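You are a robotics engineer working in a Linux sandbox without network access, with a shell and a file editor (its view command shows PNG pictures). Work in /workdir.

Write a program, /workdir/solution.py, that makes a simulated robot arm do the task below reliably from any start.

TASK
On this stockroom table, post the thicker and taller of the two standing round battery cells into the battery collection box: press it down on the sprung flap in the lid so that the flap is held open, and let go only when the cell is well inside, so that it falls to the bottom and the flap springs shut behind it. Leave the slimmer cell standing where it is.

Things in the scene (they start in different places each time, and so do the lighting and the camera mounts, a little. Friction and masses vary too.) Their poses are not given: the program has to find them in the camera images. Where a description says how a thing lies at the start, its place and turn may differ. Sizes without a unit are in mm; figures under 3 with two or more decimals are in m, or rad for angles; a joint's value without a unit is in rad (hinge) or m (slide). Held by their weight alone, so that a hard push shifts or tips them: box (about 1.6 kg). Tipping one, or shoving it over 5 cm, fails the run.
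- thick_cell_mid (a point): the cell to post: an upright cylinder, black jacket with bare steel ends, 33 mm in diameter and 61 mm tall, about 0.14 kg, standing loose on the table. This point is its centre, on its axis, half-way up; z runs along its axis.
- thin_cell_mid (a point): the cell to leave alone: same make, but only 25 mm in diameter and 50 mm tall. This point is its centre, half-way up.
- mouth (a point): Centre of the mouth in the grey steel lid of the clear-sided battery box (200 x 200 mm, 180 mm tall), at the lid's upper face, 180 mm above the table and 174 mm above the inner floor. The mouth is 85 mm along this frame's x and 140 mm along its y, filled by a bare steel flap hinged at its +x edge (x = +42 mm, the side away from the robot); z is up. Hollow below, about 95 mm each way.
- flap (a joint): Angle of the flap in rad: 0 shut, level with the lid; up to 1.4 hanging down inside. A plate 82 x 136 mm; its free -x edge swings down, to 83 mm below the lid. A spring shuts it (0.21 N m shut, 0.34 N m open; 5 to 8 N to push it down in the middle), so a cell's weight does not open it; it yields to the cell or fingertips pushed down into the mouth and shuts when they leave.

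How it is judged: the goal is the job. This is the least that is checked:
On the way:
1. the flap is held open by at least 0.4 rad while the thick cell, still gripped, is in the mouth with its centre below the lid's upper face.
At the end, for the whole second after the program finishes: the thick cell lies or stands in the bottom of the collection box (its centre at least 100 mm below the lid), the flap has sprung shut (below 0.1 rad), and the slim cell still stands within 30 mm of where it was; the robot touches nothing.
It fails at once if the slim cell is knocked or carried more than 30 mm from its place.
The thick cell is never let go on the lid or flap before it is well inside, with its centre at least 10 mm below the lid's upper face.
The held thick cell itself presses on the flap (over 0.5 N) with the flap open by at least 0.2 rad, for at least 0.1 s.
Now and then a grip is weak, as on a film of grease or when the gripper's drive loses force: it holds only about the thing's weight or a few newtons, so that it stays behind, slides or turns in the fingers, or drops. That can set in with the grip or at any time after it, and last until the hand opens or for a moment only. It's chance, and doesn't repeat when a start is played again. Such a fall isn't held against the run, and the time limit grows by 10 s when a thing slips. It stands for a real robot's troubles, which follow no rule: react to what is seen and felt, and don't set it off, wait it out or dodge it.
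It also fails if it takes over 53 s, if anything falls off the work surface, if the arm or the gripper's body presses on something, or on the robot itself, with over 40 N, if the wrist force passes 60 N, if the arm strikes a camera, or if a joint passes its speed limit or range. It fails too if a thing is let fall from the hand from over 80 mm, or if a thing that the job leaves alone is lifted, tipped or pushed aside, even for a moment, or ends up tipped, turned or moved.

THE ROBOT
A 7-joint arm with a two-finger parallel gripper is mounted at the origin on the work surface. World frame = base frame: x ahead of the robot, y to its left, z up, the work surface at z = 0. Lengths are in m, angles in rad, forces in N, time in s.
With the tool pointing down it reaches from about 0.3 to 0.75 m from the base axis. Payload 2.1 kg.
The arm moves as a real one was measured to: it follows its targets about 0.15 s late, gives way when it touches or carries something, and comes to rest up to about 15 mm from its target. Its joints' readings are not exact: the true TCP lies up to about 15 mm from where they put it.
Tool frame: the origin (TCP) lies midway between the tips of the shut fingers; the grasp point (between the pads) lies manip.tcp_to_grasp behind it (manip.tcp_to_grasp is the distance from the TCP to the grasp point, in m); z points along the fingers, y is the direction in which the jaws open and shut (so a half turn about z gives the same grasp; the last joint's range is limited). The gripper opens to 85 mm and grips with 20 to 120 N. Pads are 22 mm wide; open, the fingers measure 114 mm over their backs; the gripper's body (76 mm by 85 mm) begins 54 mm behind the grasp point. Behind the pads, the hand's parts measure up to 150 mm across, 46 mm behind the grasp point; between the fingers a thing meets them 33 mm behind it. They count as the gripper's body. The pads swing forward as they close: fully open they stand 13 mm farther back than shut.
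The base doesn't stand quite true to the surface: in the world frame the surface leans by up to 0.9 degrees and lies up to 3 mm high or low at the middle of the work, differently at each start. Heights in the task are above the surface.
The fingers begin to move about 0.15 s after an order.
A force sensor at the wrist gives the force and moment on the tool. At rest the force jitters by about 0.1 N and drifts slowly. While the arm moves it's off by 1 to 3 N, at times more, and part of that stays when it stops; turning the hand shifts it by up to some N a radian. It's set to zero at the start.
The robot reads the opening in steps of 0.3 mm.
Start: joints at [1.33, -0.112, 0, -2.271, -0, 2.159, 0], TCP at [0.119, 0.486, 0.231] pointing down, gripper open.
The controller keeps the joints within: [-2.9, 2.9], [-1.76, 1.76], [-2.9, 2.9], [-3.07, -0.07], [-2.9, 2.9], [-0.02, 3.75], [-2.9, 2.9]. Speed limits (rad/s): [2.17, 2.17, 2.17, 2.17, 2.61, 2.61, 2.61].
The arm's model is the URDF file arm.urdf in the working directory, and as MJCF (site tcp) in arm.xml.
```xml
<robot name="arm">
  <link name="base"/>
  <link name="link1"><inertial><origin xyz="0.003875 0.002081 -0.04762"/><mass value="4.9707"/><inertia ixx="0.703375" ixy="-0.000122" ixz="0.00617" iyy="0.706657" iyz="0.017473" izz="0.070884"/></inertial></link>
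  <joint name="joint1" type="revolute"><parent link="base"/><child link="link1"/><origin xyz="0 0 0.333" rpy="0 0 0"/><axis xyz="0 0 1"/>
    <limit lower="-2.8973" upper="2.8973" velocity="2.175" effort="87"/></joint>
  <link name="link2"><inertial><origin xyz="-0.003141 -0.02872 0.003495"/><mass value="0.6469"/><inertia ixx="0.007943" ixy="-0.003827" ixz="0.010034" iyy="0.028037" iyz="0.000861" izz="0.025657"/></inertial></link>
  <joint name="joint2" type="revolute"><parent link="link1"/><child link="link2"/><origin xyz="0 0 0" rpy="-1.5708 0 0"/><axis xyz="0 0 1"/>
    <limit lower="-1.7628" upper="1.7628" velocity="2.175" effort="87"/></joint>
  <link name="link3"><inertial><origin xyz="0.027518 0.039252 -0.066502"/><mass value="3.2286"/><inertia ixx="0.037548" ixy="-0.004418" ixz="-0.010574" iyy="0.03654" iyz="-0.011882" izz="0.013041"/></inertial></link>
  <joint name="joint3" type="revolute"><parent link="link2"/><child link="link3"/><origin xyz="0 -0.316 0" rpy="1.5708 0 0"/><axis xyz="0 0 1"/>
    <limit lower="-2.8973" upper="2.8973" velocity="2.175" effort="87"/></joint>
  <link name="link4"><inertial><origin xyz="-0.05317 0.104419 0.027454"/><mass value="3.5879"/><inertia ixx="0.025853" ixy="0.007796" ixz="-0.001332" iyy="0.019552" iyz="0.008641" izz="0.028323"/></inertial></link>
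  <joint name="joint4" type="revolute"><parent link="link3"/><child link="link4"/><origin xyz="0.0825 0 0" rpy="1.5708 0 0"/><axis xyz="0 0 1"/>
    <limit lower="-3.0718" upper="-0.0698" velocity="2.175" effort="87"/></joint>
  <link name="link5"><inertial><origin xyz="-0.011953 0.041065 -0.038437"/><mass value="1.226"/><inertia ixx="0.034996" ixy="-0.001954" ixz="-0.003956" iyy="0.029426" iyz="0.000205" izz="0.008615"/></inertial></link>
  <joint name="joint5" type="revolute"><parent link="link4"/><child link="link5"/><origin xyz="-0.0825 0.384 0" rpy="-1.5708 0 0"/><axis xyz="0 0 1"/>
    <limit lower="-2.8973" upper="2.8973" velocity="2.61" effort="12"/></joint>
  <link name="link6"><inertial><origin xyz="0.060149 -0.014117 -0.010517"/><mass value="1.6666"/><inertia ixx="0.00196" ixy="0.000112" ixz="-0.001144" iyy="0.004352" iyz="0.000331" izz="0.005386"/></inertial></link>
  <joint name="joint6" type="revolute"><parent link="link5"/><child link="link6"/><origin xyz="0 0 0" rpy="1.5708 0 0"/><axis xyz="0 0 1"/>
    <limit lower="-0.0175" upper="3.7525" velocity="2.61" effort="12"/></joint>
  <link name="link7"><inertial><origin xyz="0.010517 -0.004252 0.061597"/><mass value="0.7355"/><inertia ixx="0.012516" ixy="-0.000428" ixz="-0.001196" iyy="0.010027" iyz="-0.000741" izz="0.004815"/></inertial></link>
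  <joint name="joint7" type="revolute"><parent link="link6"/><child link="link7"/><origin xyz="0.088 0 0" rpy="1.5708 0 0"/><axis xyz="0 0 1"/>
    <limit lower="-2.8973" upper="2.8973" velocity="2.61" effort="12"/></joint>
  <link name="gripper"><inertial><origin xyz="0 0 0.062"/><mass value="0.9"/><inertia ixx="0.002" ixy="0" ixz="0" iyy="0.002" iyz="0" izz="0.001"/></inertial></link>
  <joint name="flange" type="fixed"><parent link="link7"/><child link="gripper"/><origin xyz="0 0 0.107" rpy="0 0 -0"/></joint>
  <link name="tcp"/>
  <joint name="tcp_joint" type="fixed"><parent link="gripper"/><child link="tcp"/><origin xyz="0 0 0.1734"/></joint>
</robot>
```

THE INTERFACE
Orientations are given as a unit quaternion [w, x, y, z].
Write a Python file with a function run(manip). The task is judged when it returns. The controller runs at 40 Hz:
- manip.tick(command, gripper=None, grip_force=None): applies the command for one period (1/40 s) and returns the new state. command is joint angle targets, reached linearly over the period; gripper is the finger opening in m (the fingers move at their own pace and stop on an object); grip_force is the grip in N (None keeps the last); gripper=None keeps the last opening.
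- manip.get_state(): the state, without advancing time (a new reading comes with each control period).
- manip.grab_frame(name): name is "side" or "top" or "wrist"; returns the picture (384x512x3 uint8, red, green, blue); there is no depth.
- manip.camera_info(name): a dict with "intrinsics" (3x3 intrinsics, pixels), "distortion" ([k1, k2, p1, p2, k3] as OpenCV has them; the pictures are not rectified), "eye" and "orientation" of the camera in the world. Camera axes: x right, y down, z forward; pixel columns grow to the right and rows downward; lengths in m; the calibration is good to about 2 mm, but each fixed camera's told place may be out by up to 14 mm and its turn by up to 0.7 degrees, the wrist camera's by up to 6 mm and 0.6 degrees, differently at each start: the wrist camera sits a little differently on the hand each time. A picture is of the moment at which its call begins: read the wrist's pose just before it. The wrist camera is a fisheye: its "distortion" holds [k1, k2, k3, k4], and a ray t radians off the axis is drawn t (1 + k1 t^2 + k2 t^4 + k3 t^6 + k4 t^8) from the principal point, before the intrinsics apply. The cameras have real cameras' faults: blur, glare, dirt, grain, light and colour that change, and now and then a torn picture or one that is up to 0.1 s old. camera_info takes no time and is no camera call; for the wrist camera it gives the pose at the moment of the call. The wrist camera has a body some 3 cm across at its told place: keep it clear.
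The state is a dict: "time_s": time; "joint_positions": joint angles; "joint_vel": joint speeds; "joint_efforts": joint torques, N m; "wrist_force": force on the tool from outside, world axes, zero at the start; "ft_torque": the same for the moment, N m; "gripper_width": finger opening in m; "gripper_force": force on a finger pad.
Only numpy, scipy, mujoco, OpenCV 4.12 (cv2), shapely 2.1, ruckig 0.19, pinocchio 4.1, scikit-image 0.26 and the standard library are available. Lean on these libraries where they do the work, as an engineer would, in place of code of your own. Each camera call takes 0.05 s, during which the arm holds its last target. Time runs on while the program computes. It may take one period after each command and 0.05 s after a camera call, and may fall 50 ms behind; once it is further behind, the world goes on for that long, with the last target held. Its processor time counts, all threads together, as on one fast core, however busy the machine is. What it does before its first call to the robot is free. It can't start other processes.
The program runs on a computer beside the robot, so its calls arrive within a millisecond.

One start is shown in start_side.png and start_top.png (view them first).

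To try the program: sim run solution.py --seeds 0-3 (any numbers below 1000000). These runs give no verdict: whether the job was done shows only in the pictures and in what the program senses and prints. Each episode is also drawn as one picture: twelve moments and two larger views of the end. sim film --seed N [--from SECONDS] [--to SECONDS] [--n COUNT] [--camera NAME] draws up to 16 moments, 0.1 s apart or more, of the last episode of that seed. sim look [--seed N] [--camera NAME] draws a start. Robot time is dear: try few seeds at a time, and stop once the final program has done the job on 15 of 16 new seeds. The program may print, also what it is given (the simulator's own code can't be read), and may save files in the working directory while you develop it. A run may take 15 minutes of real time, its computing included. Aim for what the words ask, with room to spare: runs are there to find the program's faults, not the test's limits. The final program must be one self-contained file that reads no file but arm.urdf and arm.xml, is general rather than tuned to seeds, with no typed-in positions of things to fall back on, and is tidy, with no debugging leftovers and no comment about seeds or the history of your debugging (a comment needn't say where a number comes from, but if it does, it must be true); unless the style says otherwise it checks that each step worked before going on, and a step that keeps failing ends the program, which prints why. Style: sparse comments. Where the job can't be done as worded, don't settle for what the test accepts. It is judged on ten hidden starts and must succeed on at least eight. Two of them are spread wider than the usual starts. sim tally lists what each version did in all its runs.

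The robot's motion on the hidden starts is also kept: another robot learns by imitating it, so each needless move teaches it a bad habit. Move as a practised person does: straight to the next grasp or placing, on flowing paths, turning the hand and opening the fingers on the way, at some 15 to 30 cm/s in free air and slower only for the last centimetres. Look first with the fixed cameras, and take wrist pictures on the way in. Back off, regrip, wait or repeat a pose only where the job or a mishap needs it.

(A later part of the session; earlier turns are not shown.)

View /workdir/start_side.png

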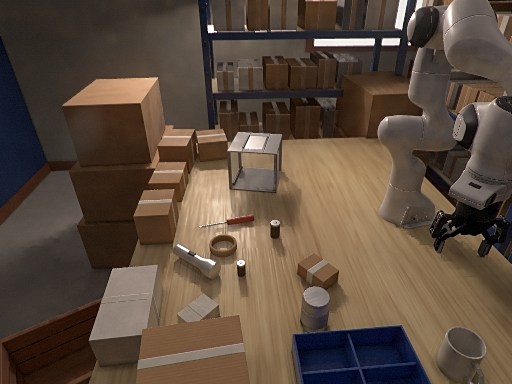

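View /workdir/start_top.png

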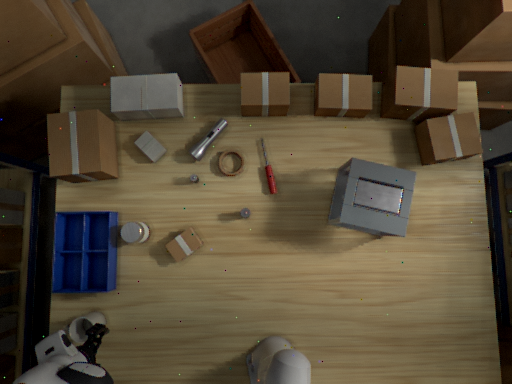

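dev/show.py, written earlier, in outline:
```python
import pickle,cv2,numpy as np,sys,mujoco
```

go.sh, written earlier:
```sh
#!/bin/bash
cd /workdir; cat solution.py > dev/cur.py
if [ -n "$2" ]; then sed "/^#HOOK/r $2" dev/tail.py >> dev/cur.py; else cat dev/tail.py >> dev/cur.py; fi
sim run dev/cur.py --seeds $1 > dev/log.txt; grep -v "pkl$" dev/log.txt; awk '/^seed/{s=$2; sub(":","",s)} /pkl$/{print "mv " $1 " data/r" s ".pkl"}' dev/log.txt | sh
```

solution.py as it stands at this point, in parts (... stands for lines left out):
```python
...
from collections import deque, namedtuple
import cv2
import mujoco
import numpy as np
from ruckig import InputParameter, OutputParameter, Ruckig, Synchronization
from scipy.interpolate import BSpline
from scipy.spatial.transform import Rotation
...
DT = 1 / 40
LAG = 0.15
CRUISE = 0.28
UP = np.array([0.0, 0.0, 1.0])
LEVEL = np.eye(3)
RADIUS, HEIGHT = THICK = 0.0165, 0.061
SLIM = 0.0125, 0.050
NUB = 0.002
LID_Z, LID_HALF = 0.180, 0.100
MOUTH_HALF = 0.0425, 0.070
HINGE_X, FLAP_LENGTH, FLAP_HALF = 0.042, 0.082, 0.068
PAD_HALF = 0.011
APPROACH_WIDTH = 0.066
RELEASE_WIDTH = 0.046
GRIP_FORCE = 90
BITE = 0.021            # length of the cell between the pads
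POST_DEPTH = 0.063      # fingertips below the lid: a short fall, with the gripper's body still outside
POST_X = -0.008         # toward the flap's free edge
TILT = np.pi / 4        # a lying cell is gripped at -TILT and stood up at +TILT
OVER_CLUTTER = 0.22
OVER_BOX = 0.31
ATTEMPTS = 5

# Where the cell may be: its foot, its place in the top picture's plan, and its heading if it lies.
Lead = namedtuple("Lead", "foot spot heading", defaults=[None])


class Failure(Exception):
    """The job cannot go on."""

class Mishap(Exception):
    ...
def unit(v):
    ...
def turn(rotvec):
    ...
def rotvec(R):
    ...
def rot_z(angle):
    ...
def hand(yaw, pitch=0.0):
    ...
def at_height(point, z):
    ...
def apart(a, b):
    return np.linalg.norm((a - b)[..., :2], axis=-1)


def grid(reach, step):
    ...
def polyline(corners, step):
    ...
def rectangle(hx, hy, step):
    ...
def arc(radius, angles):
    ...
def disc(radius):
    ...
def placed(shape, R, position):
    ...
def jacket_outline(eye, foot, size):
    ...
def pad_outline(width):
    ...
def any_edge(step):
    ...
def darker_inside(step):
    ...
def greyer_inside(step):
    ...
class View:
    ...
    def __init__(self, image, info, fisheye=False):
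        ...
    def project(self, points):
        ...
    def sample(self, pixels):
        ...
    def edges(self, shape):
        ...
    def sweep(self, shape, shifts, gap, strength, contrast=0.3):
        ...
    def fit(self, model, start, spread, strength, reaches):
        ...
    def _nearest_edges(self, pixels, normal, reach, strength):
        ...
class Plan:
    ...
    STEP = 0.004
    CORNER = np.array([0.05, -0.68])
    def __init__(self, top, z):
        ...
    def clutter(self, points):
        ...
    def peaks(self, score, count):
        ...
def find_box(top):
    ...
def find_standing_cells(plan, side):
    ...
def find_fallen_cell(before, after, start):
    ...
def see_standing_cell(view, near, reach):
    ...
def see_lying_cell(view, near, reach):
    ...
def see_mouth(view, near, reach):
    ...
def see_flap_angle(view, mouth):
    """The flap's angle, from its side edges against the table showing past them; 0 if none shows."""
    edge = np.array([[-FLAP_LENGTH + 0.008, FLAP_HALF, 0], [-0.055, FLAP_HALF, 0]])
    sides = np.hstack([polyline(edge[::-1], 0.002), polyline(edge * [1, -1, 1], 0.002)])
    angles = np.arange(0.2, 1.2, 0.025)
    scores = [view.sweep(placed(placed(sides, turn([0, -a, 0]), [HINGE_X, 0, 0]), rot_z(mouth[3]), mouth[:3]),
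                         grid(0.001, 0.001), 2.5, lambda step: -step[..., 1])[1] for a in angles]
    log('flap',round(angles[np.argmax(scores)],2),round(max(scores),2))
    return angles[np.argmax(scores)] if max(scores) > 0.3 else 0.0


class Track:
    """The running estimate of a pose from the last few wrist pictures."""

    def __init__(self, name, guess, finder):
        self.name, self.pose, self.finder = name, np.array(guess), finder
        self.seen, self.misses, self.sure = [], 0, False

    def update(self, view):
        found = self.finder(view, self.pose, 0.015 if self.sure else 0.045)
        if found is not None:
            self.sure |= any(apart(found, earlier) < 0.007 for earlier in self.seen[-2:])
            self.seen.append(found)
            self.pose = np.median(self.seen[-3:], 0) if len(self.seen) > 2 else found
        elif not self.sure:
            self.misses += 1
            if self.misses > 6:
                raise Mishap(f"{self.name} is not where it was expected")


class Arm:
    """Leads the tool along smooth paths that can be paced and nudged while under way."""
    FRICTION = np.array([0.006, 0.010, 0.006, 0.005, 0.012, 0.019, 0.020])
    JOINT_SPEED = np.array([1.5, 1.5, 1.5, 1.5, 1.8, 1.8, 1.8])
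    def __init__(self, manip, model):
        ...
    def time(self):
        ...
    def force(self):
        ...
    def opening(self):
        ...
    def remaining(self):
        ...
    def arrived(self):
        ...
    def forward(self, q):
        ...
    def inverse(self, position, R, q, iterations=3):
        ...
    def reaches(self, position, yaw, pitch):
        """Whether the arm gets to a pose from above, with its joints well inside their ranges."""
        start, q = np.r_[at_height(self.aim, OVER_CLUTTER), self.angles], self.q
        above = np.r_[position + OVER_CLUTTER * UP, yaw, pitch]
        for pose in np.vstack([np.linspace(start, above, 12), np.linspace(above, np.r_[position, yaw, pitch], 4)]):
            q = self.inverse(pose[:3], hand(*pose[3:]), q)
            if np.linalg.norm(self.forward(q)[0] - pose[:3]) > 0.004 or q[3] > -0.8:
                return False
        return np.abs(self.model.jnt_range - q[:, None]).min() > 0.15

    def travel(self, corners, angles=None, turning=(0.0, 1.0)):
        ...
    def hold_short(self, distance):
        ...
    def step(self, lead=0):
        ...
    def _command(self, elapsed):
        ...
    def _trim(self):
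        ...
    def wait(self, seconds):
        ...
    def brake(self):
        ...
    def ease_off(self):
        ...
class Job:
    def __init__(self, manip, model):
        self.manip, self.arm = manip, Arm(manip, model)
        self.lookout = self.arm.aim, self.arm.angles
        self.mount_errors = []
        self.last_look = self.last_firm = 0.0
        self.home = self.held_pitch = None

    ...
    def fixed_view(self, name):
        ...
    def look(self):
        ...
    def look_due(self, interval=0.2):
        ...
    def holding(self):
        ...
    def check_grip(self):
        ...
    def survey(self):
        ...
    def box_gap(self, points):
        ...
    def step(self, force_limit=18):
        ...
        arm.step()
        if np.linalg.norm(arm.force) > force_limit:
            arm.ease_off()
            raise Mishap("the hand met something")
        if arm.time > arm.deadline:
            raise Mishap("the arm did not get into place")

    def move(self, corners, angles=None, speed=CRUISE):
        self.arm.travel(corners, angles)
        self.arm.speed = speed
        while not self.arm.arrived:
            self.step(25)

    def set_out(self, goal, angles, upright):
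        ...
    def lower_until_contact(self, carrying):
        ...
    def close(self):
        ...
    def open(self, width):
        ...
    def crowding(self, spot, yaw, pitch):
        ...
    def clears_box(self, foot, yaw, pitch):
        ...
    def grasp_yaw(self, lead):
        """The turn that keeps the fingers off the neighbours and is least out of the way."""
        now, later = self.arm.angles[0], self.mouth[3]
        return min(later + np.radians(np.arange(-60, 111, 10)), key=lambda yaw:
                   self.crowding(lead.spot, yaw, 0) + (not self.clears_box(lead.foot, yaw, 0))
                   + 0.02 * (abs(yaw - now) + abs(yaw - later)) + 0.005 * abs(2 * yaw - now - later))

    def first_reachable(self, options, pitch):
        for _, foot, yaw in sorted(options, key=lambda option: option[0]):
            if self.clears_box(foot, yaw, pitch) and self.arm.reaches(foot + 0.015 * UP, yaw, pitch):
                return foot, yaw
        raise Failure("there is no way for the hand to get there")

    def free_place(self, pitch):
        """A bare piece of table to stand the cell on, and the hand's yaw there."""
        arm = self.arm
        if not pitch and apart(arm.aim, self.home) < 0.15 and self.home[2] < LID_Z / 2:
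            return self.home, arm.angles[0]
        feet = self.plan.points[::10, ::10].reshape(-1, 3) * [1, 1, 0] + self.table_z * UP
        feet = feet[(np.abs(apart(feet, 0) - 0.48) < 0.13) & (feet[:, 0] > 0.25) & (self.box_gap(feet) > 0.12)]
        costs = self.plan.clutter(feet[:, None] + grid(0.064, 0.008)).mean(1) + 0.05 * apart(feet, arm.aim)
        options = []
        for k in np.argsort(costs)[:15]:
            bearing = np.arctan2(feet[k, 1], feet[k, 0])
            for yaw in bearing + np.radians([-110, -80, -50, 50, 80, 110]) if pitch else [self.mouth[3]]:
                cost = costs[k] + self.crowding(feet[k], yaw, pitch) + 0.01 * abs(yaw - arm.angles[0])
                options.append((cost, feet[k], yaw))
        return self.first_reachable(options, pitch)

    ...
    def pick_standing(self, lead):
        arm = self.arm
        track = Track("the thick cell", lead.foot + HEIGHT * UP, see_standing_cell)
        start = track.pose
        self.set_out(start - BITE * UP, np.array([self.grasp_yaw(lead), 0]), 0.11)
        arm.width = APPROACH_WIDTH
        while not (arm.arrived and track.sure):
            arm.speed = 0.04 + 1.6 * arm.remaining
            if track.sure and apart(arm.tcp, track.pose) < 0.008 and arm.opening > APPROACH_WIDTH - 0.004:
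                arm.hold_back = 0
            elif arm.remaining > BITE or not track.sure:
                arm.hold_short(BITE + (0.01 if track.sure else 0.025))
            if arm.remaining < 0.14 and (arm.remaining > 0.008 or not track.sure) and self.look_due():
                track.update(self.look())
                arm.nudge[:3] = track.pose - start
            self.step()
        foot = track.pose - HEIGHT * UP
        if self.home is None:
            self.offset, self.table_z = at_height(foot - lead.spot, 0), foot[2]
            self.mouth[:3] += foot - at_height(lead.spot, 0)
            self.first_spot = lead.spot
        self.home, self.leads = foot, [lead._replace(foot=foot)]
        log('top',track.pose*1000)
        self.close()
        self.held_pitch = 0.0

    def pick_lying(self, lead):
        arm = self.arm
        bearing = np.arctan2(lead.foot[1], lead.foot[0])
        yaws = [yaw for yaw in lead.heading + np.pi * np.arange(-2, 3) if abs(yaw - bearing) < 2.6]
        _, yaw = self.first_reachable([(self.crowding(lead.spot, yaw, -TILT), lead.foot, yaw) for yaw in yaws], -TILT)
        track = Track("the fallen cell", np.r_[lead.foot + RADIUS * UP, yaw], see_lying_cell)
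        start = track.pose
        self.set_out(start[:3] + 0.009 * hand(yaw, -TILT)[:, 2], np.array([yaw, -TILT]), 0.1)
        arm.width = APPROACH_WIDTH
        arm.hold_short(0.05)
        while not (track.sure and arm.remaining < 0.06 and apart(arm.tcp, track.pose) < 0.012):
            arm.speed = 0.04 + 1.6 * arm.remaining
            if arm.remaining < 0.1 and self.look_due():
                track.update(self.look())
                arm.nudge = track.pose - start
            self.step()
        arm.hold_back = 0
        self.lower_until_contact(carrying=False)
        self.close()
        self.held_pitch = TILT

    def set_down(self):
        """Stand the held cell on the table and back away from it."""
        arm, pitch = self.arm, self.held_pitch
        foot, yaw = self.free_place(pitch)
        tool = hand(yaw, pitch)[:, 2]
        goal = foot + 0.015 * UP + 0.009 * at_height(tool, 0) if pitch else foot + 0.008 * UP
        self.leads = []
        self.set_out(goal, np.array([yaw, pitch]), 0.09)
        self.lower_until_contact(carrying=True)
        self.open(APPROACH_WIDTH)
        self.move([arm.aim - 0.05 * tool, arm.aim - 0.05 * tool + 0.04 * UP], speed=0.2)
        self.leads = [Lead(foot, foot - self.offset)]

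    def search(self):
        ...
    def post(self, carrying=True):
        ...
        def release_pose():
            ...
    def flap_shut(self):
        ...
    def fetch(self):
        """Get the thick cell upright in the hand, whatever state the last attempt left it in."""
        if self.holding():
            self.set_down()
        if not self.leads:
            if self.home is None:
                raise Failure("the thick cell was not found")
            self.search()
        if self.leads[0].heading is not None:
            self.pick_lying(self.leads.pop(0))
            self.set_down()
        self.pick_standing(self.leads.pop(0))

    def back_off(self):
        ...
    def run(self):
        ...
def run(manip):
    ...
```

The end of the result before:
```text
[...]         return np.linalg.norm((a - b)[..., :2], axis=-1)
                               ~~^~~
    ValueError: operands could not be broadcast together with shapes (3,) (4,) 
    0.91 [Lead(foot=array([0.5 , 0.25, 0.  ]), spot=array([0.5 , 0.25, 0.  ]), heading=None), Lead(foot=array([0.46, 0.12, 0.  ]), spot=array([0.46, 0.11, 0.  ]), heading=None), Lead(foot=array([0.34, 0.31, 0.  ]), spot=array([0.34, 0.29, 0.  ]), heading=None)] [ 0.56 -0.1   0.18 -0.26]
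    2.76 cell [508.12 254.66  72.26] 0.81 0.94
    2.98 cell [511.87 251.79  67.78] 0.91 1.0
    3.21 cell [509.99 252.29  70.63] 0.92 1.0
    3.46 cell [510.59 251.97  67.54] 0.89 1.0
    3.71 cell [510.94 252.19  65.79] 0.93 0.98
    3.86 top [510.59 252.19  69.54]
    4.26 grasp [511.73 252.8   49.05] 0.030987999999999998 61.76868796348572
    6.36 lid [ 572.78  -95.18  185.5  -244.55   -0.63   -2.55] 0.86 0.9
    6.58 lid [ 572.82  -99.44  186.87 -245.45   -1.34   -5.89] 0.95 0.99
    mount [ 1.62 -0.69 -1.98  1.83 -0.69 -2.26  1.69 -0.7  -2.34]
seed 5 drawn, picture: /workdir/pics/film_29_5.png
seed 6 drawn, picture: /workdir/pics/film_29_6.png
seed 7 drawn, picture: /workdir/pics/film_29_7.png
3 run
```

```bash
cd /workdir; python3 - <<'E'
s=open('solution.py').read()
s=s.replace("""    return np.linalg.norm((a - b)[..., :2], axis=-1)
""","""    return np.linalg.norm(a[..., :2] - b[..., :2], axis=-1)
""").replace("apart(feet, 0)","apart(feet, 0 * UP)")
open('solution.py','w').write(s)
E
cat > dev/mock.py <<'E'
"""Offline kinematic stand-in: checks control flow only."""
import sys,pickle,time; sys.path.insert(0,'.'); sys.path.insert(0,'dev')
import numpy as np, solution as S
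from show import fk
np.set_printoptions(precision=2,suppress=True,linewidth=170)
S.log=lambda *a:None
class M:
    def __init__(s,seed,fault,rng):
        s.d=pickle.load(open(f'data/s{seed}.pkl','rb')); s.q=s.d['state']['joint_positions'].copy(); s.c=[s.q.copy()]*4; s.t=0; s.w=.085; s.g=[.085]*6; s.F=0; s.v=0; s.fault=fault; s.held=False; s.cell=None; s.path=[]; s.rng=rng; s.slid=False
    def get_state(s):
        p=fk(s.q)[0]; f=np.zeros(3)
        if s.held and getattr(s,'down',0) and p[2]<.025: f[2]=(.025-p[2])*1000
        return dict(time_s=s.t,joint_positions=s.q.copy(),wrist_force=f,gripper_width=s.w,gripper_force=s.F)
    def camera_info(s,n): return s.d[n]['info']
    def grab_frame(s,n): s.tick(s.c[-1]); s.tick(s.c[-1]); return s.d[n]['imgs'][0]
    def tick(s,q,gripper=None,grip_force=None):
        s.c.append(np.array(q)); dq=.3*(s.c[-4]-s.q); s.q+=dq; s.v=max(s.v,np.abs(dq/.025/np.array([2.17]*4+[2.61]*3)).max()); s.t+=.025
        s.g.append(s.g[-1] if gripper is None else gripper); p=fk(s.q)[0]; s.path.append(p)
        g=s.g[-6]; near=s.cell is not None and np.linalg.norm(p-s.cell)<.04
        if g==0 and near and .028<s.w<.036: s.held=True
        if g>.04 and s.held: s.held=False; s.cell=S.at_height(p,.03); s.down=0
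        if s.held and s.fault in('drop','lid') and p[2]>.25: s.held=False; s.cell=np.array([*s.rng.uniform([.33,-.05],[.68,.35]),.0165]) if s.fault=='drop' else s.box[:3]+[0,0,.0165]; s.fault=None
        if s.held and s.fault=='stay' and p[2]>.06: s.held=False; s.fault=None; s.w=.02
        s.w=max(s.w+np.clip(g-s.w,-.004,.004),.031 if s.held else 0); s.F=80*s.held
        if s.t>70: raise RuntimeError('timeout')
        return s.get_state()
for seed in range(int(sys.argv[1]),int(sys.argv[2])):
  for fault in (None,'stay','drop','slide','lid'):
    rng=np.random.default_rng(seed); m=M(seed,fault,rng); job=S.Job(m,S.mujoco.MjModel.from_xml_path('arm.xml'))
    def stand(v,near,r):
        if m.cell is None: m.cell=S.at_height(near+[.015,-.01,0],.03)
        return m.cell+[0,0,.031]
    def mouth(v,near,r): return m.box
    def flap(v,mo):
        z=job.arm.tcp[2]
        if z>.222: return 0.
        if m.fault=='slide' or m.slid and z>.15 and getattr(m,'down',0): m.fault=None; m.slid=True; m.down=1; return 0.
        return np.arctan((.22-z)/.0335)
    h=rng.uniform(0,np.pi)
    S.see_standing_cell=stand;S.see_mouth=mouth;S.see_flap_angle=flap
    S.see_lying_cell=lambda v,near,r:np.r_[m.cell,h+np.pi*round((near[3]-h)/np.pi)]
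    def fallen(*a):
        c=m.cell-(job.offset if m.cell[2]<.1 else job.mouth[:3]-job.box_spot); e=job.top_eye; return e+(c-e)*(.055-e[2])/(c[2]-e[2]),h
    S.find_fallen_cell=fallen
    sv=job.survey
    def survey(): sv(); m.box=job.mouth+[.01,.012,0,.04]
    job.survey=survey; out=[]; S.print=lambda x:out.append(x[:48])
    try: job.run()
    except (S.Failure,S.Mishap) as e: out.append('STOP '+str(e))
    P=np.array(m.path); print(seed,fault,'t=%.1f v=%.2f zmin=%.3f'%(m.t,m.v,P[:,2].min()),out)
E
python3 dev/mock.py 0 8
```

```text
0 None t=10.4 v=0.40 zmin=0.043 ['The thick cell is in the box and the flap has sh']
0 stay t=13.4 v=0.65 zmin=0.041 ['Mishap: the cell slipped out of the fingers', 'The thick cell is in the box and the flap has sh']
0 drop t=31.1 v=0.55 zmin=0.012 ['Mishap: the cell slipped out of the fingers', 'The thick cell is in the box and the flap has sh']
0 slide t=20.9 v=0.41 zmin=0.013 ['Mishap: the cell slid in the fingers instead of ', 'The thick cell is in the box and the flap has sh']
0 lid t=31.0 v=0.53 zmin=0.018 ['Mishap: the cell slipped out of the fingers', 'The thick cell is in the box and the flap has sh']
1 None t=9.8 v=0.34 zmin=0.042 ['The thick cell is in the box and the flap has sh']
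1 stay t=12.3 v=0.34 zmin=0.042 ['Mishap: the cell slipped out of the fingers', 'The thick cell is in the box and the flap has sh']
1 drop t=9.0 v=0.34 zmin=0.042 ['Mishap: the cell slipped out of the fingers', 'STOP there is no way for the hand to get there']
1 slide t=20.4 v=0.38 zmin=0.014 ['Mishap: the cell slid in the fingers instead of ', 'The thick cell is in the box and the flap has sh']
1 lid t=31.2 v=0.49 zmin=0.018 ['Mishap: the cell slipped out of the fingers', 'The thick cell is in the box and the flap has sh']
2 None t=10.4 v=0.37 zmin=0.043 ['The thick cell is in the box and the flap has sh']
2 stay t=13.3 v=0.46 zmin=0.041 ['Mishap: the cell slipped out of the fingers', 'The thick cell is in the box and the flap has sh']
2 drop t=29.8 v=0.65 zmin=0.013 ['Mishap: the cell slipped out of the fingers', 'The thick cell is in the box and the flap has sh']
2 slide t=21.1 v=0.45 zmin=0.014 ['Mishap: the cell slid in the fingers instead of ', 'The thick cell is in the box and the flap has sh']
2 lid t=33.9 v=0.72 zmin=0.017 ['Mishap: the cell slipped out of the fingers', 'The thick cell is in the box and the flap has sh']
3 None t=10.2 v=0.30 zmin=0.042 ['The thick cell is in the box and the flap has sh']
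3 stay t=13.1 v=0.48 zmin=0.041 ['Mishap: the cell slipped out of the fingers', 'The thick cell is in the box and the flap has sh']
3 drop t=30.1 v=0.77 zmin=0.013 ['Mishap: the cell slipped out of the fingers', 'The thick cell is in the box and the flap has sh']
3 slide t=20.7 v=0.30 zmin=0.015 ['Mishap: the cell slid in the fingers instead of ', 'The thick cell is in the box and the flap has sh']
3 lid t=34.4 v=0.88 zmin=0.017 ['Mishap: the cell slipped out of the fingers', 'The thick cell is in the box and the flap has sh']
4 None t=9.7 v=0.40 zmin=0.042 ['The thick cell is in the box and the flap has sh']
4 stay t=12.3 v=0.40 zmin=0.042 ['Mishap: the cell slipped out of the fingers', 'The thick cell is in the box and the flap has sh']
4 drop t=31.9 v=0.91 zmin=0.012 ['Mishap: the cell slipped out of the fingers', 'The thick cell is in the box and the flap has sh']
4 slide t=20.3 v=0.40 zmin=0.014 ['Mishap: the cell slid in the fingers instead of ', 'The thick cell is in the box and the flap has sh']
4 lid t=8.5 v=0.38 zmin=0.042 ['Mishap: the cell slipped out of the fingers', 'STOP there is no way for the hand to get there']
5 None t=9.4 v=0.29 zmin=0.042 ['The thick cell is in the box and the flap has sh']
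5 stay t=11.9 v=0.29 zmin=0.042 ['Mishap: the cell slipped out of the fingers', 'The thick cell is in the box and the flap has sh']
5 drop t=30.8 v=0.54 zmin=0.012 ['Mishap: the cell slipped out of the fingers', 'The thick cell is in the box and the flap has sh']
5 slide t=20.1 v=0.38 zmin=0.013 ['Mishap: the cell slid in the fingers instead of ', 'The thick cell is in the box and the flap has sh']
5 lid t=8.3 v=0.31 zmin=0.042 ['Mishap: the cell slipped out of the fingers', 'STOP there is no way for the hand to get there']
6 None t=10.1 v=0.47 zmin=0.043 ['The thick cell is in the box and the flap has sh']
6 stay t=12.6 v=0.47 zmin=0.042 ['Mishap: the cell slipped out of the fingers', 'The thick cell is in the box and the flap has sh']
6 drop t=31.1 v=0.56 zmin=0.013 ['Mishap: the cell slipped out of the fingers', 'The thick cell is in the box and the flap has sh']
6 slide t=21.0 v=0.47 zmin=0.014 ['Mishap: the cell slid in the fingers instead of ', 'The thick cell is in the box and the flap has sh']
6 lid t=32.1 v=0.56 zmin=0.018 ['Mishap: the cell slipped out of the fingers', 'The thick cell is in the box and the flap has sh']
7 None t=9.5 v=0.34 zmin=0.042 ['The thick cell is in the box and the flap has sh']
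7 stay t=12.0 v=0.34 zmin=0.042 ['Mishap: the cell slipped out of the fingers', 'The thick cell is in the box and the flap has sh']
7 drop t=30.6 v=0.58 zmin=0.013 ['Mishap: the cell slipped out of the fingers', 'The thick cell is in the box and the flap has sh']
7 slide t=20.0 v=0.37 zmin=0.014 ['Mishap: the cell slid in the fingers instead of ', 'The thick cell is in the box and the flap has sh']
7 lid t=30.7 v=0.58 zmin=0.018 ['Mishap: the cell slipped out of the fingers', 'The thick cell is in the box and the flap has sh']
```

```bash
cd /workdir; python3 - <<'E'
s=open('solution.py').read()
def rep(a,b):
    global s
    assert s.count(a)==1,a
    s=s.replace(a,b)
rep("[1.5, 1.5, 1.5, 1.5, 1.8, 1.8, 1.8]","[1.3, 1.3, 1.3, 1.3, 1.5, 1.5, 1.5]")
rep('''        """Whether the arm gets to a pose from above, with its joints well inside their ranges."""
        start, q = np.r_[at_height(self.aim, OVER_CLUTTER), self.angles], self.q
        above = np.r_[position + OVER_CLUTTER * UP, yaw, pitch]
''','''        """Whether the arm gets to a pose from above without straightening its elbow or its wrist."""
        start, q = np.r_[at_height(self.aim, OVER_CLUTTER), self.angles], self.q
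        above = np.r_[at_height(position, max(position[2] + 0.12, OVER_CLUTTER)), yaw, pitch]
''')
rep("> 0.004 or q[3] > -0.8:","> 0.004 or q[3] > -0.7 or q[5] > 2.95 and pitch:")
rep('''    def first_reachable(self, options, pitch):
        for _, foot, yaw in sorted(options, key=lambda option: option[0]):
            if self.clears_box(foot, yaw, pitch) and self.arm.reaches(foot + 0.015 * UP, yaw, pitch):
                return foot, yaw
        raise Failure("there is no way for the hand to get there")

    def free_place(self, pitch):
        """A bare piece of table to stand the cell on, and the hand's yaw there."""
        arm = self.arm
        if not pitch and apart(arm.aim, self.home) < 0.15 and self.home[2] < LID_Z / 2:
            return self.home, arm.angles[0]
''','''    def best_reachable(self, options):
        """The cheapest of (cost, foot, yaw, pitch) that the hand can take up."""
        for _, foot, yaw, pitch in sorted(options, key=lambda option: option[0]):
            if self.clears_box(foot, yaw, pitch) and self.arm.reaches(foot + 0.015 * UP, yaw, pitch):
                return foot, yaw, pitch
        raise Failure("there is no way for the hand to get to the cell's place")

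    def free_place(self):
        """A bare piece of table for the held cell, and the hand's yaw and pitch there."""
        arm = self.arm
        if self.held == UPRIGHT and apart(arm.aim, self.home) < 0.15 and self.home[2] < LID_Z / 2:
            return self.home, arm.angles[0], 0.0
        pitch = TILT if self.held == SLANTED else 0.0
''')
rep('''            for yaw in bearing + np.radians([-110, -80, -50, 50, 80, 110]) if pitch else [self.mouth[3]]:
                cost = costs[k] + self.crowding(feet[k], yaw, pitch) + 0.01 * abs(yaw - arm.angles[0])
                options.append((cost, feet[k], yaw))
        return self.first_reachable(options, pitch)
''','''            for yaw in [self.mouth[3]] if self.held == UPRIGHT else bearing + np.radians([-110, -80, -55, 55, 80, 110]):
                crowding = self.crowding(feet[k], yaw, -TILT if self.held == CROSSWISE else pitch)
                if self.held != CROSSWISE or self.clears_box(feet[k], yaw, -TILT):
                    options.append((costs[k] + crowding + 0.01 * abs(yaw - arm.angles[0]), feet[k], yaw, pitch))
        return self.best_reachable(options)
''')
rep("ATTEMPTS = 5\n","ATTEMPTS = 5\nUPRIGHT, SLANTED, CROSSWISE = range(3)      # how the cell sits in the hand\n")
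rep("self.home = self.held_pitch = None","self.home = self.held = None")
rep("        self.held_pitch = 0.0\n","        self.held = UPRIGHT\n")
rep('''    def pick_lying(self, lead):
        arm = self.arm
''','''    def pick_lying(self, lead):
        """Grip a lying cell at a slant, or from straight above where there is no room for that."""
        arm = self.arm
''')
rep('''        _, yaw = self.first_reachable([(self.crowding(lead.spot, yaw, -TILT), lead.foot, yaw) for yaw in yaws], -TILT)
''','''        on_table = lead.foot[2] < LID_Z / 2
        _, yaw, pitch = self.best_reachable(
            [(on_table * self.crowding(lead.spot, yaw, pitch) + 0.12 * (pitch == 0) + 0.01 * abs(yaw - bearing),
              lead.foot, yaw, pitch) for yaw in yaws for pitch in (-TILT, 0.0)])
''')
rep("0.009 * hand(yaw, -TILT)[:, 2], np.array([yaw, -TILT]), 0.1)","0.009 * hand(yaw, pitch)[:, 2], np.array([yaw, pitch]), 0.1)")
rep('''        self.held_pitch = TILT

    def set_down(self):
        """Stand the held cell on the table and back away from it."""
        arm, pitch = self.arm, self.held_pitch
        foot, yaw = self.free_place(pitch)
''','''        self.held = SLANTED if pitch else CROSSWISE
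        self.move([arm.aim + 0.13 * UP], np.array([arm.angles[0], 0]))
        if not self.holding():
            raise Mishap("the cell slipped out of the fingers")

    def set_down(self):
        """Put the held cell on the table, standing unless it is held crosswise, and back away from it."""
        arm = self.arm
        foot, yaw, pitch = self.free_place()
''')
rep('''        self.move([arm.aim - 0.05 * tool, arm.aim - 0.05 * tool + 0.04 * UP], speed=0.2)
        self.leads = [Lead(foot, foot - self.offset)]
''','''        clear = arm.aim - 0.06 * tool
        self.move([clear, at_height(clear, foot[2] + 0.14)], np.array([yaw, 0]), turning=(0.4, 1))
        self.leads = [Lead(foot, foot - self.offset, yaw if self.held == CROSSWISE else None)]
''')
rep('''    def move(self, corners, angles=None, speed=CRUISE):
        self.arm.travel(corners, angles)''','''    def move(self, corners, angles=None, turning=(0.0, 1.0), speed=CRUISE):
        self.arm.travel(corners, angles, turning)''')
rep('''        if self.leads[0].heading is not None:
            self.pick_lying(self.leads.pop(0))
            self.set_down()
''','''        for _ in range(2):
            if self.leads[0].heading is not None:
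                self.pick_lying(self.leads.pop(0))
                self.set_down()
        if self.leads[0].heading is not None:
            raise Failure("there is no room to stand the fallen cell up")
''')
open('solution.py','w').write(s)
E
sed -i 's/np.r_\[m.cell,h+np.pi\*round((near\[3\]-h)\/np.pi)\]/np.r_[m.cell[:2],near[2],near[3]]/' dev/mock.py
python3 dev/mock.py 0 20 | grep -E "drop|lid" | cut -c1-150
```

```bash
cd /workdir; dev/go.sh 5-7 dev/h_touch.py | cut -c1-170
```

```text
0 drop t=31.5 v=0.73 zmin=0.012 ['Mishap: the cell slipped out of the fingers', 'The thick cell is in the box and the flap has sh']
0 slide t=21.1 v=0.41 zmin=0.013 ['Mishap: the cell slid in the fingers instead of ', 'The thick cell is in the box and the flap has sh']
0 lid t=30.9 v=0.73 zmin=0.018 ['Mishap: the cell slipped out of the fingers', 'The thick cell is in the box and the flap has sh']
1 drop t=9.0 v=0.34 zmin=0.042 ['Mishap: the cell slipped out of the fingers', "STOP there is no way for the hand to get to the cell's place"]
1 slide t=20.5 v=0.38 zmin=0.014 ['Mishap: the cell slid in the fingers instead of ', 'The thick cell is in the box and the flap has sh']
1 lid t=33.8 v=0.76 zmin=0.017 ['Mishap: the cell slipped out of the fingers', 'The thick cell is in the box and the flap has sh']
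2 drop t=30.0 v=0.73 zmin=0.013 ['Mishap: the cell slipped out of the fingers', 'The thick cell is in the box and the flap has sh']
2 slide t=21.3 v=0.45 zmin=0.014 ['Mishap: the cell slid in the fingers instead of ', 'The thick cell is in the box and the flap has sh']
2 lid t=33.9 v=0.75 zmin=0.017 ['Mishap: the cell slipped out of the fingers', 'The thick cell is in the box and the flap has sh']
3 drop t=30.4 v=0.90 zmin=0.013 ['Mishap: the cell slipped out of the fingers', 'The thick cell is in the box and the flap has sh']
3 slide t=20.9 v=0.30 zmin=0.015 ['Mishap: the cell slid in the fingers instead of ', 'The thick cell is in the box and the flap has sh']
3 lid t=34.4 v=0.74 zmin=0.017 ['Mishap: the cell slipped out of the fingers', 'The thick cell is in the box and the flap has sh']
4 drop t=31.9 v=0.73 zmin=0.013 ['Mishap: the cell slipped out of the fingers', 'The thick cell is in the box and the flap has sh']
4 slide t=20.4 v=0.40 zmin=0.014 ['Mishap: the cell slid in the fingers instead of ', 'The thick cell is in the box and the flap has sh']
4 lid t=30.9 v=0.69 zmin=0.017 ['Mishap: the cell slipped out of the fingers', 'The thick cell is in the box and the flap has sh']
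5 drop t=31.3 v=0.72 zmin=0.012 ['Mishap: the cell slipped out of the fingers', 'The thick cell is in the box and the flap has sh']
5 slide t=20.3 v=0.42 zmin=0.013 ['Mishap: the cell slid in the fingers instead of ', 'The thick cell is in the box and the flap has sh']
5 lid t=31.2 v=0.85 zmin=0.017 ['Mishap: the cell slipped out of the fingers', 'The thick cell is in the box and the flap has sh']
6 drop t=31.4 v=0.73 zmin=0.013 ['Mishap: the cell slipped out of the fingers', 'The thick cell is in the box and the flap has sh']
6 slide t=21.1 v=0.47 zmin=0.014 ['Mishap: the cell slid in the fingers instead of ', 'The thick cell is in the box and the flap has sh']
6 lid t=34.1 v=0.73 zmin=0.017 ['Mishap: the cell slipped out of the fingers', 'The thick cell is in the box and the flap has sh']
7 drop t=31.0 v=0.74 zmin=0.013 ['Mishap: the cell slipped out of the fingers', 'The thick cell is in the box and the flap has sh']
7 slide t=20.2 v=0.39 zmin=0.014 ['Mishap: the cell slid in the fingers instead of ', 'The thick cell is in the box and the flap has sh']
7 lid t=32.4 v=0.86 zmin=0.017 ['Mishap: the cell slipped out of the fingers', 'The thick cell is in the box and the flap has sh']
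8 drop t=42.9 v=0.73 zmin=0.009 ['Mishap: the cell slipped out of the fingers', 'The thick cell is in the box and the flap has sh']
8 slide t=20.4 v=0.38 zmin=0.014 ['Mishap: the cell slid in the fingers instead of ', 'The thick cell is in the box and the flap has sh']
8 lid t=31.0 v=0.48 zmin=0.017 ['Mishap: the cell slipped out of the fingers', 'The thick cell is in the box and the flap has sh']
9 drop t=31.0 v=0.67 zmin=0.013 ['Mishap: the cell slipped out of the fingers', 'The thick cell is in the box and the flap has sh']
9 slide t=20.4 v=0.30 zmin=0.015 ['Mishap: the cell slid in the fingers instead of ', 'The thick cell is in the box and the flap has sh']
9 lid t=41.4 v=1.06 zmin=0.010 ['Mishap: the cell slipped out of the fingers', 'The thick cell is in the box and the flap has sh']
10 drop t=30.3 v=0.92 zmin=0.013 ['Mishap: the cell slipped out of the fingers', 'The thick cell is in the box and the flap has sh']
10 slide t=20.4 v=0.46 zmin=0.015 ['Mishap: the cell slid in the fingers instead of ', 'The thick cell is in the box and the flap has sh']
10 lid t=40.6 v=0.72 zmin=0.009 ['Mishap: the cell slipped out of the fingers', 'The thick cell is in the box and the flap has sh']
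11 drop t=31.6 v=0.90 zmin=0.013 ['Mishap: the cell slipped out of the fingers', 'The thick cell is in the box and the flap has sh']
11 slide t=20.7 v=0.32 zmin=0.015 ['Mishap: the cell slid in the fingers instead of ', 'The thick cell is in the box and the flap has sh']
11 lid t=30.1 v=0.54 zmin=0.018 ['Mishap: the cell slipped out of the fingers', 'The thick cell is in the box and the flap has sh']
12 drop t=41.4 v=0.64 zmin=0.010 ['Mishap: the cell slipped out of the fingers', 'The thick cell is in the box and the flap has sh']
12 slide t=20.8 v=0.41 zmin=0.014 ['Mishap: the cell slid in the fingers instead of ', 'The thick cell is in the box and the flap has sh']
12 lid t=29.8 v=0.57 zmin=0.017 ['Mishap: the cell slipped out of the fingers', 'The thick cell is in the box and the flap has sh']
13 drop t=32.0 v=0.75 zmin=0.013 ['Mishap: the cell slipped out of the fingers', 'The thick cell is in the box and the flap has sh']
13 slide t=21.1 v=0.47 zmin=0.014 ['Mishap: the cell slid in the fingers instead of ', 'The thick cell is in the box and the flap has sh']
13 lid t=41.3 v=0.74 zmin=0.009 ['Mishap: the cell slipped out of the fingers', 'The thick cell is in the box and the flap has sh']
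14 drop t=32.4 v=0.91 zmin=0.013 ['Mishap: the cell slipped out of the fingers', 'The thick cell is in the box and the flap has sh']
14 slide t=20.8 v=0.44 zmin=0.014 ['Mishap: the cell slid in the fingers instead of ', 'The thick cell is in the box and the flap has sh']
14 lid t=41.8 v=0.72 zmin=0.009 ['Mishap: the cell slipped out of the fingers', 'The thick cell is in the box and the flap has sh']
15 drop t=31.4 v=0.70 zmin=0.013 ['Mishap: the cell slipped out of the fingers', 'The thick cell is in the box and the flap has sh']
15 slide t=20.4 v=0.42 zmin=0.014 ['Mishap: the cell slid in the fingers instead of ', 'The thick cell is in the box and the flap has sh']
15 lid t=42.0 v=0.74 zmin=0.009 ['Mishap: the cell slipped out of the fingers', 'The thick cell is in the box and the flap has sh']
16 drop t=31.3 v=0.73 zmin=0.013 ['Mishap: the cell slipped out of the fingers', 'The thick cell is in the box and the flap has sh']
16 slide t=20.9 v=0.42 zmin=0.014 ['Mishap: the cell slid in the fingers instead of ', 'The thick cell is in the box and the flap has sh']
16 lid t=31.2 v=0.73 zmin=0.018 ['Mishap: the cell slipped out of the fingers', 'The thick cell is in the box and the flap has sh']
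17 drop t=32.7 v=0.81 zmin=0.012 ['Mishap: the cell slipped out of the fingers', 'The thick cell is in the box and the flap has sh']
17 slide t=20.7 v=0.38 zmin=0.014 ['Mishap: the cell slid in the fingers instead of ', 'The thick cell is in the box and the flap has sh']
17 lid t=41.7 v=0.62 zmin=0.010 ['Mishap: the cell slipped out of the fingers', 'The thick cell is in the box and the flap has sh']
18 drop t=31.1 v=0.71 zmin=0.013 ['Mishap: the cell slipped out of the fingers', 'The thick cell is in the box and the flap has sh']
18 slide t=20.7 v=0.41 zmin=0.014 ['Mishap: the cell slid in the fingers instead of ', 'The thick cell is in the box and the flap has sh']
18 lid t=31.1 v=0.71 zmin=0.018 ['Mishap: the cell slipped out of the fingers', 'The thick cell is in the box and the flap has sh']
19 drop t=30.4 v=0.64 zmin=0.013 ['Mishap: the cell slipped out of the fingers', 'The thick cell is in the box and the flap has sh']
19 slide t=21.2 v=0.49 zmin=0.014 ['Mishap: the cell slid in the fingers instead of ', 'The thick cell is in the box and the flap has sh']
19 lid t=33.0 v=0.75 zmin=0.017 ['Mishap: the cell slipped out of the fingers', 'The thick cell is in the box and the flap has sh']
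```

```text
seed 5: ran (14.62 s, 0.65 s of it while the program computed)
  peaks (forces smoothed over 0.04 s; joint_speed as a share of its limit): {'wrist_N': 7.15, 'joint_speed': 0.35}
  printed:
    0.85 [Lead(foot=array([0.42, 0.2 , 0.  ]), spot=array([0.42, 0.2 , 0.  ]), heading=None), Lead(foot=array([0.49, 0.33, 0.  ]), spot=array([0.49, 0.32, 0.  ]), heading
    2.55 cell [422.74 203.96  89.13] 0.9 0.82
    2.77 cell [431.59 201.38  68.46] 0.93 1.0
    3.02 cell [432.17 201.25  63.91] 0.94 1.0
    3.27 cell [432.4  201.41  61.59] 0.95 1.0
    3.52 cell [432.05 201.61  62.95] 0.93 0.95
    3.77 cell [432.03 201.93  62.48] 0.94 0.9
    3.92 top [432.05 201.61  64.48]
    4.33 grasp [432.42 201.65  43.67] 0.030987999999999998 65.18877625465393
    6.40 lid [ 544.81 -121.74  183.31 -202.48   -0.48   -2.56] 0.94 0.94
    6.62 lid [ 546.23 -123.81  185.53 -196.97   -1.37   -7.73] 0.97 1.0
    6.85 lid [ 545.01 -124.63  182.99 -203.63   -1.38  -11.98] 0.97 0.9
    7.08 lid [ 544.44 -124.39  183.01 -204.83   -3.02  -11.45] 0.97 1.0
    7.33 lid [ 544.08 -124.01  182.8  -205.31   -1.69  -13.26] 0.97 0.89
    7.58 lid [ 544.17 -123.64  183.13 -203.43   -4.24  -14.33] 0.97 1.0
    7.92 flap 0.42 0.75
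    7.92 pressed 15 17
    8.10 flap 0.72 0.77
    8.10 pressed 30 35
    8.70 release [ -8.5   -0.54 -62.26] [-2.44  0.57 -0.89]
    10.12 flap 0.87 0.02
    The thick cell is in the box and the flap has shut.
    10.25 lid [ 573.13 -126.27  184.13 -211.1    -2.33  -11.62] 0.92 0.86
    12.72 TOUCH tcp-lid mm -0.9944995653337063 4.750412060201607
    mount [-2.94 -3.86  1.85 -2.51 -3.76  1.96 -2.78 -3.78  1.32]
seed 6: ran (15.2 s, 0.45 s of it while the program computed)
  peaks (forces smoothed over 0.04 s; joint_speed as a share of its limit): {'wrist_N': 8.35, 'joint_speed': 0.5}
  printed:
    0.68 [Lead(foot=array([0.6 , 0.11, 0.  ]), spot=array([0.6, 0.1, 0. ]), heading=None), Lead(foot=array([0.65, 0.39, 0.  ]), spot=array([0.65, 0.38, 0.  ]), heading=No
    3.08 cell [613.18 102.44  82.97] 0.6 0.66
    3.33 cell [614.99 102.76  71.3 ] 0.75 0.89
    3.58 cell [614.91 105.38  63.59] 0.87 1.0
    3.83 cell [614.45 105.06  64.9 ] 0.87 1.0
    4.21 top [614.91 105.06  66.9 ]
    4.61 grasp [616.1  104.26  47.56] 0.030987999999999998 61.57201051712036
    6.93 lid [ 642.19 -165.07  189.73 -118.56    0.29    4.21] 0.94 0.97
    7.16 lid [ 641.45 -166.34  190.42 -120.13   -0.56   -1.9 ] 0.93 0.95
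    7.38 lid [ 641.05 -167.35  187.25 -121.13   -0.45   -6.34] 0.94 1.0
    7.63 lid [ 640.58 -166.98  187.7  -121.43   -0.48  -10.22] 0.96 1.0
    7.88 lid [ 640.31 -166.67  187.52 -120.42   -1.05   -6.71] 0.96 1.0
    8.26 flap 0.55 0.73
    8.26 pressed 21 18
    8.43 flap 0.75 0.64
    8.43 pressed 31 37
    9.06 release [ -8.46  -1.55 -62.62] [-3.19 -0.14 -0.56]
    10.48 flap 0.2 0.06
    The thick cell is in the box and the flap has shut.
    10.61 lid [ 666.14 -170.6   188.35  -95.72   -1.09   -9.4 ] 0.81 0.81
    13.31 TOUCH tcp-lid mm -0.6113407297125006 4.0273537007867635
    mount [ 1.59 -4.2  -5.28  2.17 -4.28 -4.78  1.6  -4.17 -5.25]
seed 7: ran (14.28 s, 0.26 s of it while the program computed)
  peaks (forces smoothed over 0.04 s; joint_speed as a share of its limit): {'wrist_N': 7.44, 'joint_speed': 0.38}
  printed:
    0.53 [Lead(foot=array([0.5 , 0.25, 0.  ]), spot=array([0.5 , 0.25, 0.  ]), heading=None), Lead(foot=array([0.46, 0.12, 0.  ]), spot=array([0.46, 0.11, 0.  ]), heading
    2.38 cell [505.98 254.09  83.47] 0.86 0.82
    2.61 cell [511.35 251.9   68.89] 0.86 1.0
    2.83 cell [510.98 251.92  68.47] 0.93 1.0
    3.08 cell [510.47 252.07  67.95] 0.92 1.0
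    3.33 cell [511.06 252.18  66.27] 0.91 1.0
    3.46 top [510.98 252.07  69.95]
    3.86 grasp [513.12 253.12  50.19] 0.030987999999999998 60.352733731269836
    5.96 lid [ 572.77  -95.02  185.33 -244.77   -0.07   -0.55] 0.86 0.9
    6.18 lid [ 572.79  -99.45  186.99 -244.76   -1.23   -6.27] 0.95 0.99
    6.41 lid [ 571.8   -99.06  183.62 -244.78   -2.65  -12.42] 0.95 1.0
    6.63 lid [ 571.17  -99.6   185.6  -246.34   -3.82  -16.98] 0.95 1.0
    6.88 lid [ 570.9   -99.29  185.77 -246.53   -4.38  -17.99] 0.94 1.0
    7.31 flap 0.5 0.7
    7.31 pressed 18 17
    7.51 flap 0.72 0.71
    7.51 pressed 30 36
    8.13 release [ -8.04  -0.99 -62.17] [-4.29  0.66 -0.97]
    9.56 flap 1.07 0.04
    The thick cell is in the box and the flap has shut.
    9.68 lid [ 601.76 -105.39  187.03 -250.97   -3.66  -12.71] 0.86 0.82
    12.43 TOUCH tcp-lid mm -1.0502422541368295 4.347082678521581
    mount [ 1.62 -0.69 -1.98  1.83 -0.68 -2.25  1.76 -0.72 -2.42]
seed 5 drawn, picture: /workdir/pics/film_32_5.png
seed 6 drawn, picture: /workdir/pics/film_32_6.png
seed 7 drawn, picture: /workdir/pics/film_32_7.png
3 run
```

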